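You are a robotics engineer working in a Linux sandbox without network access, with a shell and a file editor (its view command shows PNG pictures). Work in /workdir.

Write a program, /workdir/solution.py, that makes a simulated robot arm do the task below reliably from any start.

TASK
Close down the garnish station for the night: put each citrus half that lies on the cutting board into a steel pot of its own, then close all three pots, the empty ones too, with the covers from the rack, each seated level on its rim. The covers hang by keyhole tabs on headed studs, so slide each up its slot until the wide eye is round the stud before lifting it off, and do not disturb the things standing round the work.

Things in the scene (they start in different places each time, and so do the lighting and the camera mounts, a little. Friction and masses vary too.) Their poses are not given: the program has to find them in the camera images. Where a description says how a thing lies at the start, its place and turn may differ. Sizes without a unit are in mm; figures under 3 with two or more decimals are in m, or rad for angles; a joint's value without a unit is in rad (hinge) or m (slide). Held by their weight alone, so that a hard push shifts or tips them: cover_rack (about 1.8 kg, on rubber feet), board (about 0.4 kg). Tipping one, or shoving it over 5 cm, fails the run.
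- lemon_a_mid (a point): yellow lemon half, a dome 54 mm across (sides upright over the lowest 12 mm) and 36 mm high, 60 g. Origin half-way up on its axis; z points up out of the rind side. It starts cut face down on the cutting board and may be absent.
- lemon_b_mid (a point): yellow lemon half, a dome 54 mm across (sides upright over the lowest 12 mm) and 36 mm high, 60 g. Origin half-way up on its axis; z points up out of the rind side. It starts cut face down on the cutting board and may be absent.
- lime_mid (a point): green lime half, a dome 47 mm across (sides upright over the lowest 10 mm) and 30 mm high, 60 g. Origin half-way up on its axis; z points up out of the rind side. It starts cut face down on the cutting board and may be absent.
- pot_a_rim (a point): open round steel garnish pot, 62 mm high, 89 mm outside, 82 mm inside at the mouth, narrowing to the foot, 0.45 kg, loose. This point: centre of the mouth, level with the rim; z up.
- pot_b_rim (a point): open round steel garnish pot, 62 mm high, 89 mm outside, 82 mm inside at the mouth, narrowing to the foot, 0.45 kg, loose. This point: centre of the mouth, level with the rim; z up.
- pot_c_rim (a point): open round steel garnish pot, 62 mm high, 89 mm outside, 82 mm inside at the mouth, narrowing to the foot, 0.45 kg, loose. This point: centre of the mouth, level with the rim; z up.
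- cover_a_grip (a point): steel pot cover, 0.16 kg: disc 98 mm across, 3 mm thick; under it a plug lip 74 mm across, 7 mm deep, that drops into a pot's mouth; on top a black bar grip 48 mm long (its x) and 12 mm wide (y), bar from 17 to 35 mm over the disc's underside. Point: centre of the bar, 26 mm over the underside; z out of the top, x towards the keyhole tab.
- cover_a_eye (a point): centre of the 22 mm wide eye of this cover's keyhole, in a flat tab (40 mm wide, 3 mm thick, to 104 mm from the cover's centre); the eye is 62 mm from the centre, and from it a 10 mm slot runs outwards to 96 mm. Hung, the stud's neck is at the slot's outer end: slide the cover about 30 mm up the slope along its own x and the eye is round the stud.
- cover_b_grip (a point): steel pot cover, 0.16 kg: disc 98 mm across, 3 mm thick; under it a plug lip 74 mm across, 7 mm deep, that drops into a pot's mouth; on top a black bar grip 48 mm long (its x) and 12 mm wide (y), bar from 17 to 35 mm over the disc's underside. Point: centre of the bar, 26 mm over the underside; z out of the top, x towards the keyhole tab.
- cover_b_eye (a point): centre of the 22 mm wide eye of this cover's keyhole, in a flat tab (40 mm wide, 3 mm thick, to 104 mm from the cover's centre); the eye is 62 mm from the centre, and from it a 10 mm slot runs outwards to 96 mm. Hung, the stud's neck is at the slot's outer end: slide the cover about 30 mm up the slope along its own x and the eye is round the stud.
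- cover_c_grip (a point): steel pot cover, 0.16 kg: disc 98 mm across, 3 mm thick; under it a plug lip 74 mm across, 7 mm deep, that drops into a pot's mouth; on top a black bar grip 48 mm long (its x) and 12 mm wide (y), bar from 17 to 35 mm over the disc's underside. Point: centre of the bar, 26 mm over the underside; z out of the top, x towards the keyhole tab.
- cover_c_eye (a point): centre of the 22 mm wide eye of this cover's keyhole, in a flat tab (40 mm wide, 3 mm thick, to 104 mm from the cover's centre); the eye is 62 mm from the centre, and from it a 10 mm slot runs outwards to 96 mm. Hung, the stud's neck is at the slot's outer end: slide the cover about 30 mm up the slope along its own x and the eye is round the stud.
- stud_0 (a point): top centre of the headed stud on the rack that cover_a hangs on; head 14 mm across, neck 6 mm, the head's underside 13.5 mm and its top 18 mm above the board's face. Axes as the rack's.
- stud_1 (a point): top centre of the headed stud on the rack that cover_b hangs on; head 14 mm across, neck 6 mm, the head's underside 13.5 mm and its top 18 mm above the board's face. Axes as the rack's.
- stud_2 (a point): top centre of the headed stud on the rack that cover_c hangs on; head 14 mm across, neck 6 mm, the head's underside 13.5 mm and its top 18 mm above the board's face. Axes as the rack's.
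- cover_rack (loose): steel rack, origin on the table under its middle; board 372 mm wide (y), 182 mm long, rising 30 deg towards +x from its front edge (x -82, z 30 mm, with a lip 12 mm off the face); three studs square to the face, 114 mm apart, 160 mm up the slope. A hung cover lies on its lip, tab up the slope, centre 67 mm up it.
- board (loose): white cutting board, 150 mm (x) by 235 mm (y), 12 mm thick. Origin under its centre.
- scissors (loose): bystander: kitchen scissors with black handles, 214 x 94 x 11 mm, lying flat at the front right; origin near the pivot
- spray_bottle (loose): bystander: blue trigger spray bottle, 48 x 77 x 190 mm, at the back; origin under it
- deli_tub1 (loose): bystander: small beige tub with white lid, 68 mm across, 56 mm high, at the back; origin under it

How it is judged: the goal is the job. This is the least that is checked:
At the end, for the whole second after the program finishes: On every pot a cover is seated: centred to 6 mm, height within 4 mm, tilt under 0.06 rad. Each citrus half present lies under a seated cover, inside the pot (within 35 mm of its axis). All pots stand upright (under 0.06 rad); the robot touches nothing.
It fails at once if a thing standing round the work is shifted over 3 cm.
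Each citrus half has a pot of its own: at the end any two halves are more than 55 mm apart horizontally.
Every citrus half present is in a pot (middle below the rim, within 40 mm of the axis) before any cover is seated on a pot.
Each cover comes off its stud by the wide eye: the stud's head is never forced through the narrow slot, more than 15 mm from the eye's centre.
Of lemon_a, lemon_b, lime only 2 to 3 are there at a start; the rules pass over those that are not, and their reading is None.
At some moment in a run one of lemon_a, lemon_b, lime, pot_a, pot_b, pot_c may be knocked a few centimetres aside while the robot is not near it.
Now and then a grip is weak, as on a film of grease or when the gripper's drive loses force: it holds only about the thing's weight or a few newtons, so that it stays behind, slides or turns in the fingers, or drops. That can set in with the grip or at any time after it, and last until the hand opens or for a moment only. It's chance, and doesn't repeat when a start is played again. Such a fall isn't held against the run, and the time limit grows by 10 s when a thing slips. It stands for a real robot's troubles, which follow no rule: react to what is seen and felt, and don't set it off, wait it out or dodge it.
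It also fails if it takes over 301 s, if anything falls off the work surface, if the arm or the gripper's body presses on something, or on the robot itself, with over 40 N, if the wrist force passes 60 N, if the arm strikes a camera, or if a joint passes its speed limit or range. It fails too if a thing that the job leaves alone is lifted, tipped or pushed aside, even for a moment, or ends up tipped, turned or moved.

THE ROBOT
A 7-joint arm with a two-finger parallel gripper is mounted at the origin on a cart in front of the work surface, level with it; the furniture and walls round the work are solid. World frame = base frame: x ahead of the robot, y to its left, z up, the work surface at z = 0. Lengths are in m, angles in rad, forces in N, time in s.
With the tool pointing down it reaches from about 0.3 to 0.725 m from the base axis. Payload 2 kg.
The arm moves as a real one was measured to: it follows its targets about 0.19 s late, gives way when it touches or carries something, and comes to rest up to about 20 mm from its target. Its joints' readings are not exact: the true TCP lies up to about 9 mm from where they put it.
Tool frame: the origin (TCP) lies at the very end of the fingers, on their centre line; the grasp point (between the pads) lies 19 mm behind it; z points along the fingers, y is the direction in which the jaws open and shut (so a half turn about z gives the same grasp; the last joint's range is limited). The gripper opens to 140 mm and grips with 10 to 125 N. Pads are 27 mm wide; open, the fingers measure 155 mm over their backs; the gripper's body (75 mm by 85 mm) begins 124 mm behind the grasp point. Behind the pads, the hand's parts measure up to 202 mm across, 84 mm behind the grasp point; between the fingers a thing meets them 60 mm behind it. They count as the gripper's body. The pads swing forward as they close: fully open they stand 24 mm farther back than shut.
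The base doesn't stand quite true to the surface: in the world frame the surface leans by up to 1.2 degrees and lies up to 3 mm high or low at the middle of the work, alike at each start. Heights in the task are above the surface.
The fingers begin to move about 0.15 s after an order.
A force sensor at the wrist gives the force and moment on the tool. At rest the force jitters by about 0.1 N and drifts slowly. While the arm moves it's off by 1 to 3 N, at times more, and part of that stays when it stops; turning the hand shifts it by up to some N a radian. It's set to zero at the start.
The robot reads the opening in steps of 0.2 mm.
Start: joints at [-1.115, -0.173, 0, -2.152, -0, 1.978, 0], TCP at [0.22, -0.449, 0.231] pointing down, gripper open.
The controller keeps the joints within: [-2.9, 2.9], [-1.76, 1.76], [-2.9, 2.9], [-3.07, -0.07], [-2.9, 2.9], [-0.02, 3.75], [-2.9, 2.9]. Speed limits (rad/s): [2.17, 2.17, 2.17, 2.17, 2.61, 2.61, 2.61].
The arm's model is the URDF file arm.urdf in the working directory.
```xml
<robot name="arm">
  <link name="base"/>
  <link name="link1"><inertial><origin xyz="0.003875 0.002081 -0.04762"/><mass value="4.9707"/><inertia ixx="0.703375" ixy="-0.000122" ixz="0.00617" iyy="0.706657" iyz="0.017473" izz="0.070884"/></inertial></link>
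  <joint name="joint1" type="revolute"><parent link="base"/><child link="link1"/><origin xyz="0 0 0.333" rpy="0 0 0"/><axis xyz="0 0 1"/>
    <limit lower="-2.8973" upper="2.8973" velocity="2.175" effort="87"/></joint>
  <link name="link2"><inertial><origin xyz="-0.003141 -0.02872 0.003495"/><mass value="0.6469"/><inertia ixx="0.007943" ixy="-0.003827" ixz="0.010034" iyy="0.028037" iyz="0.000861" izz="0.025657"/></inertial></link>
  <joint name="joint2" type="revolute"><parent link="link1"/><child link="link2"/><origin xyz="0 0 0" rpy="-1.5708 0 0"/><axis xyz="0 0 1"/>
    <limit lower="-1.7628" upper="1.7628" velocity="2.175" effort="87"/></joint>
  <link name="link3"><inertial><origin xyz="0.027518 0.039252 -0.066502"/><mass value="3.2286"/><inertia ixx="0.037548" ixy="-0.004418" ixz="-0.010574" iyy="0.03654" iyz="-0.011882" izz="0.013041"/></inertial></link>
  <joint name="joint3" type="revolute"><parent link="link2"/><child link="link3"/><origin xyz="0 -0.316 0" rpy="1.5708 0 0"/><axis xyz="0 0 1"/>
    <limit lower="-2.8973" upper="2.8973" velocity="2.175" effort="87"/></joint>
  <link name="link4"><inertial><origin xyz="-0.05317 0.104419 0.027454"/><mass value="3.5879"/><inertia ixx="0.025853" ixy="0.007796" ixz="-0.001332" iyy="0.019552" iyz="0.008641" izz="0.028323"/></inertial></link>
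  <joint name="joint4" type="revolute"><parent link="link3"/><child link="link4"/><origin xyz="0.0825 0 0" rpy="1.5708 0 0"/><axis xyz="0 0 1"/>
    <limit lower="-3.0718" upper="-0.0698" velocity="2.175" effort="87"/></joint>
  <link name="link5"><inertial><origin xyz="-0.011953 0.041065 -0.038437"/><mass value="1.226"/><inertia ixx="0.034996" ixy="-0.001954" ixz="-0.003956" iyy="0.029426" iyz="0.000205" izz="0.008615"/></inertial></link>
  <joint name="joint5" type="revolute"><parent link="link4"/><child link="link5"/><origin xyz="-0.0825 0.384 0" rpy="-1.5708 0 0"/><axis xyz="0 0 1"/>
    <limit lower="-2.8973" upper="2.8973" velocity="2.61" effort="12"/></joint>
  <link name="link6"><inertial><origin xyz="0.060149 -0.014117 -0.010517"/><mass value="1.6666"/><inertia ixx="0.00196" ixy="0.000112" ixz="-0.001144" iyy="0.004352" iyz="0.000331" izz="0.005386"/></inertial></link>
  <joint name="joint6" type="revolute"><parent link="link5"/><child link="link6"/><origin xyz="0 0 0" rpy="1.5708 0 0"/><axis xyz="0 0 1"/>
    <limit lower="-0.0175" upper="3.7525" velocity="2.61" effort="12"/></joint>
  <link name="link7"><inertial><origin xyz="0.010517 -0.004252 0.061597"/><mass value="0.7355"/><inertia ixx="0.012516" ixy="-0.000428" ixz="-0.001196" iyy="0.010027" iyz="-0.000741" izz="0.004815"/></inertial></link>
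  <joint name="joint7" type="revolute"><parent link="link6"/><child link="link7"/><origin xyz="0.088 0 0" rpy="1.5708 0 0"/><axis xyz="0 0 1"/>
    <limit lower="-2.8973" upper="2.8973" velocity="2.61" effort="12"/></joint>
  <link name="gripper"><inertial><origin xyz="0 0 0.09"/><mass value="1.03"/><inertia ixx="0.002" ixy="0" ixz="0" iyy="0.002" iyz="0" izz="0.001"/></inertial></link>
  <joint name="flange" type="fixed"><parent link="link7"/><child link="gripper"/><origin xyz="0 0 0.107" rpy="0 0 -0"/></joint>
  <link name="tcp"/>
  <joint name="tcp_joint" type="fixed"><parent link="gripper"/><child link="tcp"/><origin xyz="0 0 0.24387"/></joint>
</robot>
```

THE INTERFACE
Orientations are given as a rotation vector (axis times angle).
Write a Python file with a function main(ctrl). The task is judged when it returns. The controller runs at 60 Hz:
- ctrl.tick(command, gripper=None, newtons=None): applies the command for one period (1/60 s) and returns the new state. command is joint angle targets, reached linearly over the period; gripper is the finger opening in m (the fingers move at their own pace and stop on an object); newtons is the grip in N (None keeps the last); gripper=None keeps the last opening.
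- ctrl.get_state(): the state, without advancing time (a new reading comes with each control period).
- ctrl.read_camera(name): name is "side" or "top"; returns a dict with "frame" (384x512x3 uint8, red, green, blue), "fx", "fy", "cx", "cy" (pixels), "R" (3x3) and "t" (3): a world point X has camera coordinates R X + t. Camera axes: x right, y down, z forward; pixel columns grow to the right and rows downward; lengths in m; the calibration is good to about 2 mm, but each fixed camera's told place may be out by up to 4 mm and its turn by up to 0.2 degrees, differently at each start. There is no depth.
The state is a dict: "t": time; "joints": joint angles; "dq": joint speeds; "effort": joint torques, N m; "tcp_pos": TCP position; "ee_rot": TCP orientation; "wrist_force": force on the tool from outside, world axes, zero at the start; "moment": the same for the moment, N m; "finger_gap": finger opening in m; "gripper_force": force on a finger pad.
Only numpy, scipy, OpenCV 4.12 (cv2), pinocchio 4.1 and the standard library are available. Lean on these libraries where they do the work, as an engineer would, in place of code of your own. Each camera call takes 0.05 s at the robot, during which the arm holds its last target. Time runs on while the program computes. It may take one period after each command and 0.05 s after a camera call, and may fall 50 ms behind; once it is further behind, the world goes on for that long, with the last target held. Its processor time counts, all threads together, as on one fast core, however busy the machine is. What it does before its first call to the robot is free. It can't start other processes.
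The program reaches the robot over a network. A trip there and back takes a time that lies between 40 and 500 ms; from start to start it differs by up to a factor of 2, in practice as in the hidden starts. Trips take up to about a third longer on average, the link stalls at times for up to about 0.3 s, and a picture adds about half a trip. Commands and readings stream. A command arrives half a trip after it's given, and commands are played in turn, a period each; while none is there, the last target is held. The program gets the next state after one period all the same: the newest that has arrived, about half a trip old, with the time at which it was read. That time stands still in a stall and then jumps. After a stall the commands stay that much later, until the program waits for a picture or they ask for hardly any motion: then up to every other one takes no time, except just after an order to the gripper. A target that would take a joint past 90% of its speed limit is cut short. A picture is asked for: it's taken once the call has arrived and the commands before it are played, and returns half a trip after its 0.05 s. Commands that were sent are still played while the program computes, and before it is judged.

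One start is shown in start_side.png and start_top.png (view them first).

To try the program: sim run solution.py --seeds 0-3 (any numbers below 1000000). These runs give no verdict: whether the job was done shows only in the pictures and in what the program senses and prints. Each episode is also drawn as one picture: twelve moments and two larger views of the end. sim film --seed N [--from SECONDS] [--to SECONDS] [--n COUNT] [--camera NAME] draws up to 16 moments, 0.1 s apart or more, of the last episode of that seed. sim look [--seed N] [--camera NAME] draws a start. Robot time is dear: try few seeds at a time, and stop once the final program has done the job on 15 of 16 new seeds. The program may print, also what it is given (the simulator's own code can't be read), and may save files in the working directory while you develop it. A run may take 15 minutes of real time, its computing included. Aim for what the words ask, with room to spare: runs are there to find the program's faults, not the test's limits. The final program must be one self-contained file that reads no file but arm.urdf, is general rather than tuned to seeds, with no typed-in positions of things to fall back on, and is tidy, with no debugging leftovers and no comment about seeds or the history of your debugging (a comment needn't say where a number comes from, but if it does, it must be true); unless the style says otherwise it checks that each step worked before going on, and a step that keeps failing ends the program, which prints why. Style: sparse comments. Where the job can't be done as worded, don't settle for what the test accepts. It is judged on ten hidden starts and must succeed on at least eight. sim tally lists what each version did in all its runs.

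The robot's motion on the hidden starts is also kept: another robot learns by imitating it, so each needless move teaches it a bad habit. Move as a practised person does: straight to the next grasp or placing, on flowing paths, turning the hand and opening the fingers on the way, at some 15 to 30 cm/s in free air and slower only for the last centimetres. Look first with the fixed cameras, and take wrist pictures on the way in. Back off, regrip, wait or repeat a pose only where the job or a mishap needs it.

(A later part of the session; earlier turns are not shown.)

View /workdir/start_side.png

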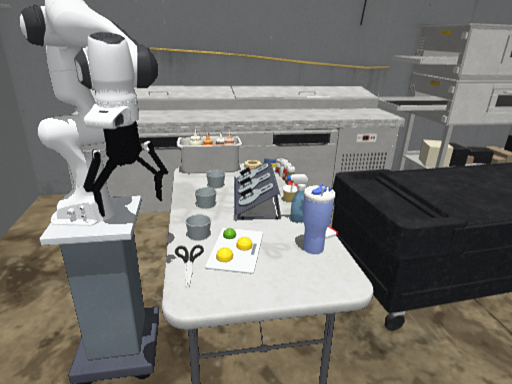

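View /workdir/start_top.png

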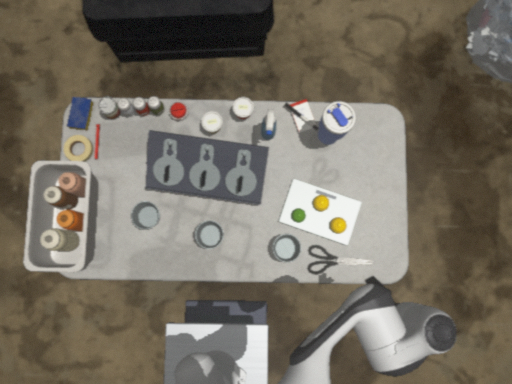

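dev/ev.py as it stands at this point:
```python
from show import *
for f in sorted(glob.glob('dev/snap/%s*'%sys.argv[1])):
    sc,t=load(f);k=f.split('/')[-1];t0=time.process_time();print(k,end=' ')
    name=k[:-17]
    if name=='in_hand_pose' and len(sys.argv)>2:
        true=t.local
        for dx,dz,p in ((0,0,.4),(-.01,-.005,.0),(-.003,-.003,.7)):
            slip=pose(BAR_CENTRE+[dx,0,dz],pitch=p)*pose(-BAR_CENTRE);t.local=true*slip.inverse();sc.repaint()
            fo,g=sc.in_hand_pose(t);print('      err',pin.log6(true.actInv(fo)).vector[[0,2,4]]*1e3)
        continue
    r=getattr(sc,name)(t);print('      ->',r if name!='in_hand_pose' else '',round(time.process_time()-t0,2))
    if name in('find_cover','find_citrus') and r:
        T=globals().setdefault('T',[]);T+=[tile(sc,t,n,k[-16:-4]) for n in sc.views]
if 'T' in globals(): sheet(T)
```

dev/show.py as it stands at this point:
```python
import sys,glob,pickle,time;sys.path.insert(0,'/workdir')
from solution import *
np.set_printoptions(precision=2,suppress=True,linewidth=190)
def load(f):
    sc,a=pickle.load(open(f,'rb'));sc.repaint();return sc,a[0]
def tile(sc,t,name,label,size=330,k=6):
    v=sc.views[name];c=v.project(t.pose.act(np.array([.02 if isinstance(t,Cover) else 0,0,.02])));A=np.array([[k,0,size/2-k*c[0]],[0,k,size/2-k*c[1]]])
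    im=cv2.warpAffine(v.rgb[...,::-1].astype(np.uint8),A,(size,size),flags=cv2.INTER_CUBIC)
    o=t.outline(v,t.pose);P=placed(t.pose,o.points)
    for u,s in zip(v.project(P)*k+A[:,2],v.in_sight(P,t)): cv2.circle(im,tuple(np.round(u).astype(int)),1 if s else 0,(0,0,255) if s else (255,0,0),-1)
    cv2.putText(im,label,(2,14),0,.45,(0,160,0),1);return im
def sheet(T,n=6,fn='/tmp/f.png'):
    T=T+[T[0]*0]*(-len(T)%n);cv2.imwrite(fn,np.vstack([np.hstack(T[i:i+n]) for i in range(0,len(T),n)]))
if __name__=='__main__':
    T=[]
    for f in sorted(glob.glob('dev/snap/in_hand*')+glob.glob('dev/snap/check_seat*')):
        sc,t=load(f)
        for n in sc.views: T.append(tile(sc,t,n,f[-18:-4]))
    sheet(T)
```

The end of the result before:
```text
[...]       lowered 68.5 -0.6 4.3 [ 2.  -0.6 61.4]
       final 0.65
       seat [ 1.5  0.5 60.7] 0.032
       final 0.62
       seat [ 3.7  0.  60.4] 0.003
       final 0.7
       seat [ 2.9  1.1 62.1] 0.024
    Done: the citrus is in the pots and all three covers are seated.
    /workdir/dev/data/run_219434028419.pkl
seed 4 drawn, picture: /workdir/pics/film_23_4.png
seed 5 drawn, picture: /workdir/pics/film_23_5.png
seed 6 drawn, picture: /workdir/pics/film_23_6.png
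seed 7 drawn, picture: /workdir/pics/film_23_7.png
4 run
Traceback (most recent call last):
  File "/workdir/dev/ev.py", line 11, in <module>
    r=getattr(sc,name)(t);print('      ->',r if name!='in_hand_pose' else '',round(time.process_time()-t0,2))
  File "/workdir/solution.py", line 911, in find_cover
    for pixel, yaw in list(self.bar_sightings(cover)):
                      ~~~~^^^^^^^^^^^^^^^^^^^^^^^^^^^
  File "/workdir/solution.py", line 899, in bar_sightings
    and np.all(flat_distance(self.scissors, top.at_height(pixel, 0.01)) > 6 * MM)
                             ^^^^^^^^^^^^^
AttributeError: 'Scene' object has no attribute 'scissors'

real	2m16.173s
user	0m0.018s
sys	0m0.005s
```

View /workdir/pics/film_23_6.png

View /workdir/pics/film_23_7.png

```bash
cd /workdir; rm dev/snap/*_{4750,9657,2237,9445}_*.pkl.x 2>/dev/null; python3 dev/snap.py 1867 1267 4086 8419; sed -i 's/sc.repaint();return/sc.__dict__.setdefault("scissors",np.zeros((0,3)));sc.repaint();return/' dev/show.py; python3 dev/ev.py find_cover
```

View /tmp/f.png

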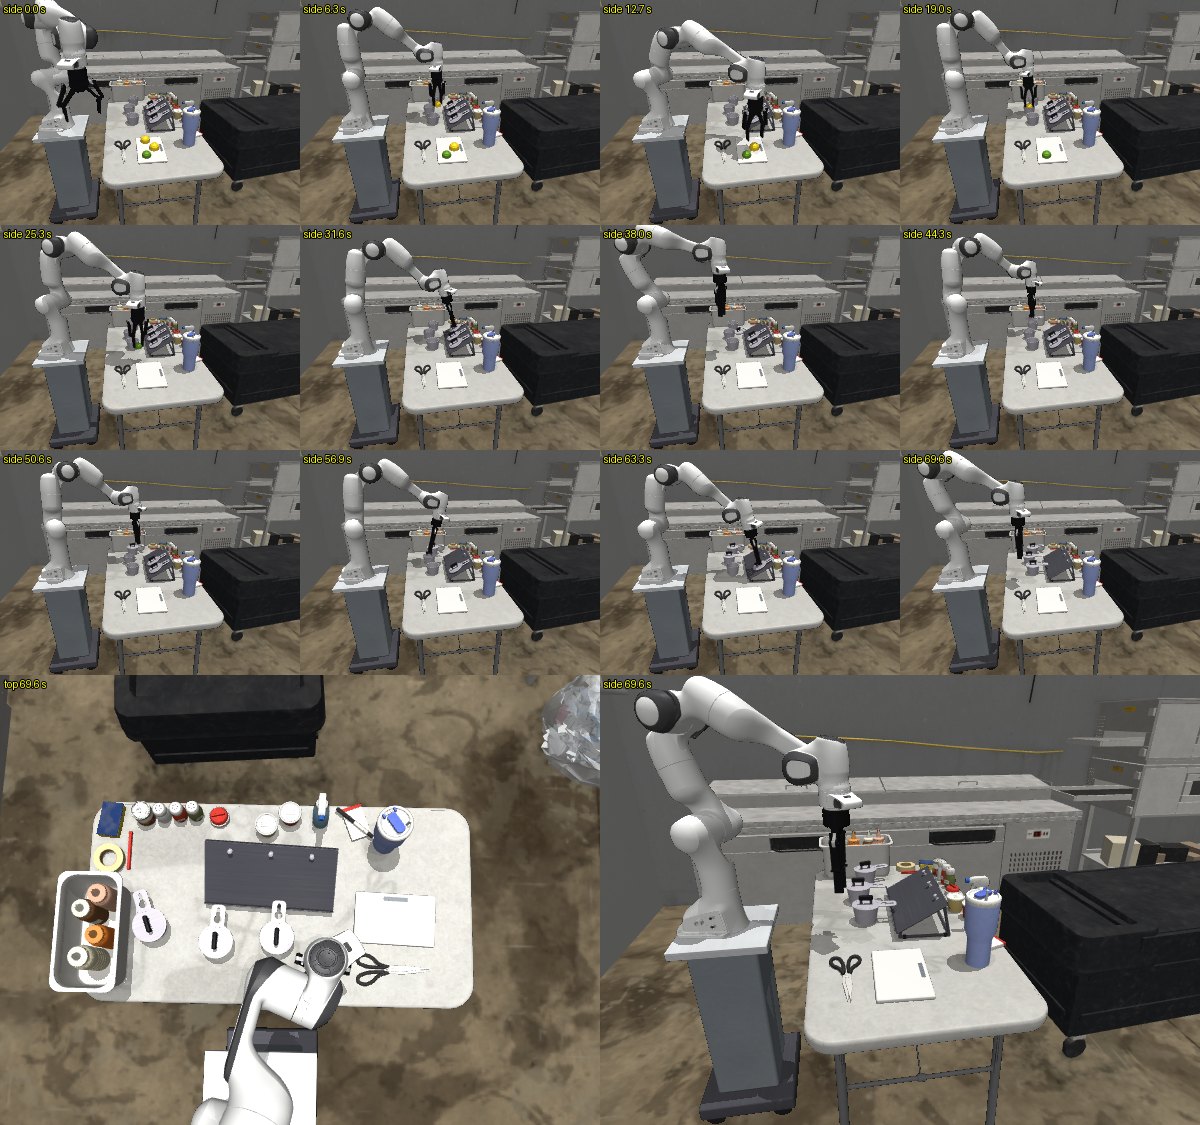

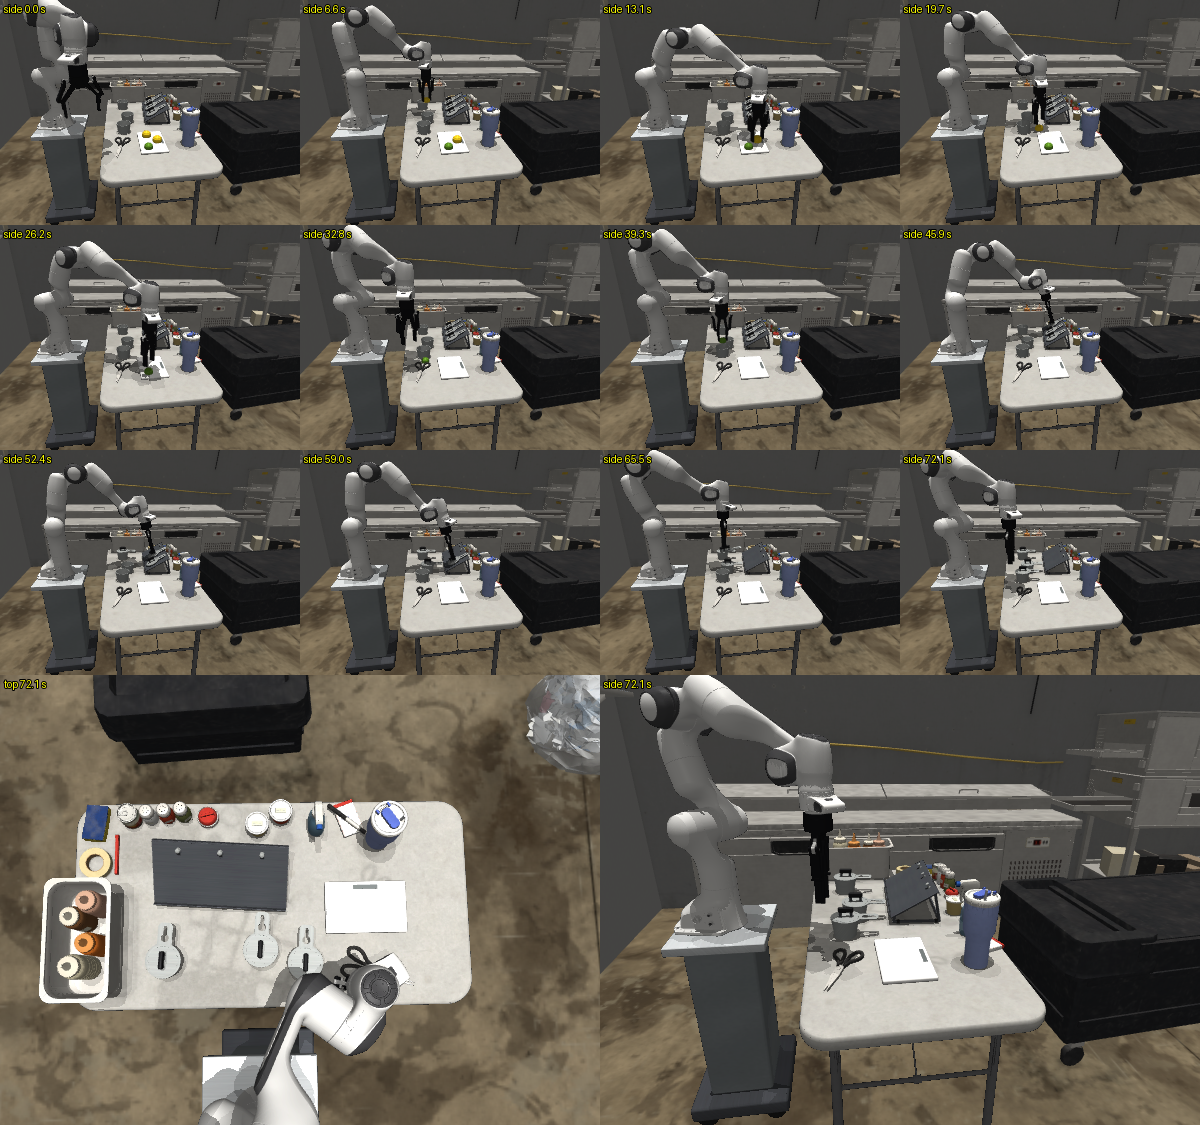

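```text
find_cover_1267_031.5_2.pkl    flat 0.62
   find cover 32 [0.   0.63 0.62 0.63 0.63 0.55 0.54] [472. 161.  60.] [ 0.02 -0.    0.02] 1.0
      -> True 0.96
find_cover_1867_023.9_2.pkl    flat 0.68
   find cover 8 [0.   0.69 0.69 0.69 0.69 0.41 0.49] [441. 199.  61.] [ 0.02 -0.01  0.02] 1.0
      -> True 0.35
find_cover_1867_038.4_0.pkl    flat 0.48
   find cover 8 [0.   0.54 0.51 0.5  0.52 0.54 0.53] [ 503. -124.    1.] [-0.13  0.01 -2.99] 0.81
      -> True 0.34
find_cover_4086_036.4_2.pkl    flat 0.59
   find cover 16 [0.   0.61 0.51 0.56 0.6  0.61 0.58] [541. 238.   7.] [-0.   -0.   -2.27] 0.59
      -> False 0.47
find_cover_4086_038.4_2.pkl    flat 0.53
   find cover 16 [0.   0.5  0.51 0.55 0.56 0.55 0.54] [541. 237.   7.] [-0.   -0.01  0.87] 0.92
      -> True 0.48
find_cover_4086_058.4_1.pkl    flat 0.69
   find cover 16 [0.   0.69 0.69 0.69 0.69 0.53 0.53] [457. 130.  61.] [ 0.02 -0.01 -0.04] 1.0
      -> True 0.48
find_cover_9445_048.1_1.pkl    find cover 32 [0.   0.43 0.5  0.44 0.42 0.47 0.54] [ 341. -173.   43.] [0.08 0.48 1.69] 0.73
      -> True 0.86
find_cover_9445_049.8_1.pkl    flat 0.68
   find cover 24 [0.   0.67 0.7  0.67 0.7  0.47 0.5 ] [418.  20.   2.] [ 0.01  0.01 -0.46] 0.82
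      -> True 0.68
find_cover_9445_052.9_1.pkl    flat 0.66
   find cover 16 [0.   0.67 0.67 0.67 0.67 0.5  0.46] [418.  20.   2.] [ 0.02  0.01 -0.47] 0.82
      -> True 0.53
find_cover_9445_055.6_1.pkl    flat 0.67
   find cover 24 [0.   0.67 0.68 0.68 0.67 0.5  0.51] [418.  20.   2.] [ 0.02  0.01 -0.47] 0.82
      -> True 0.69
```

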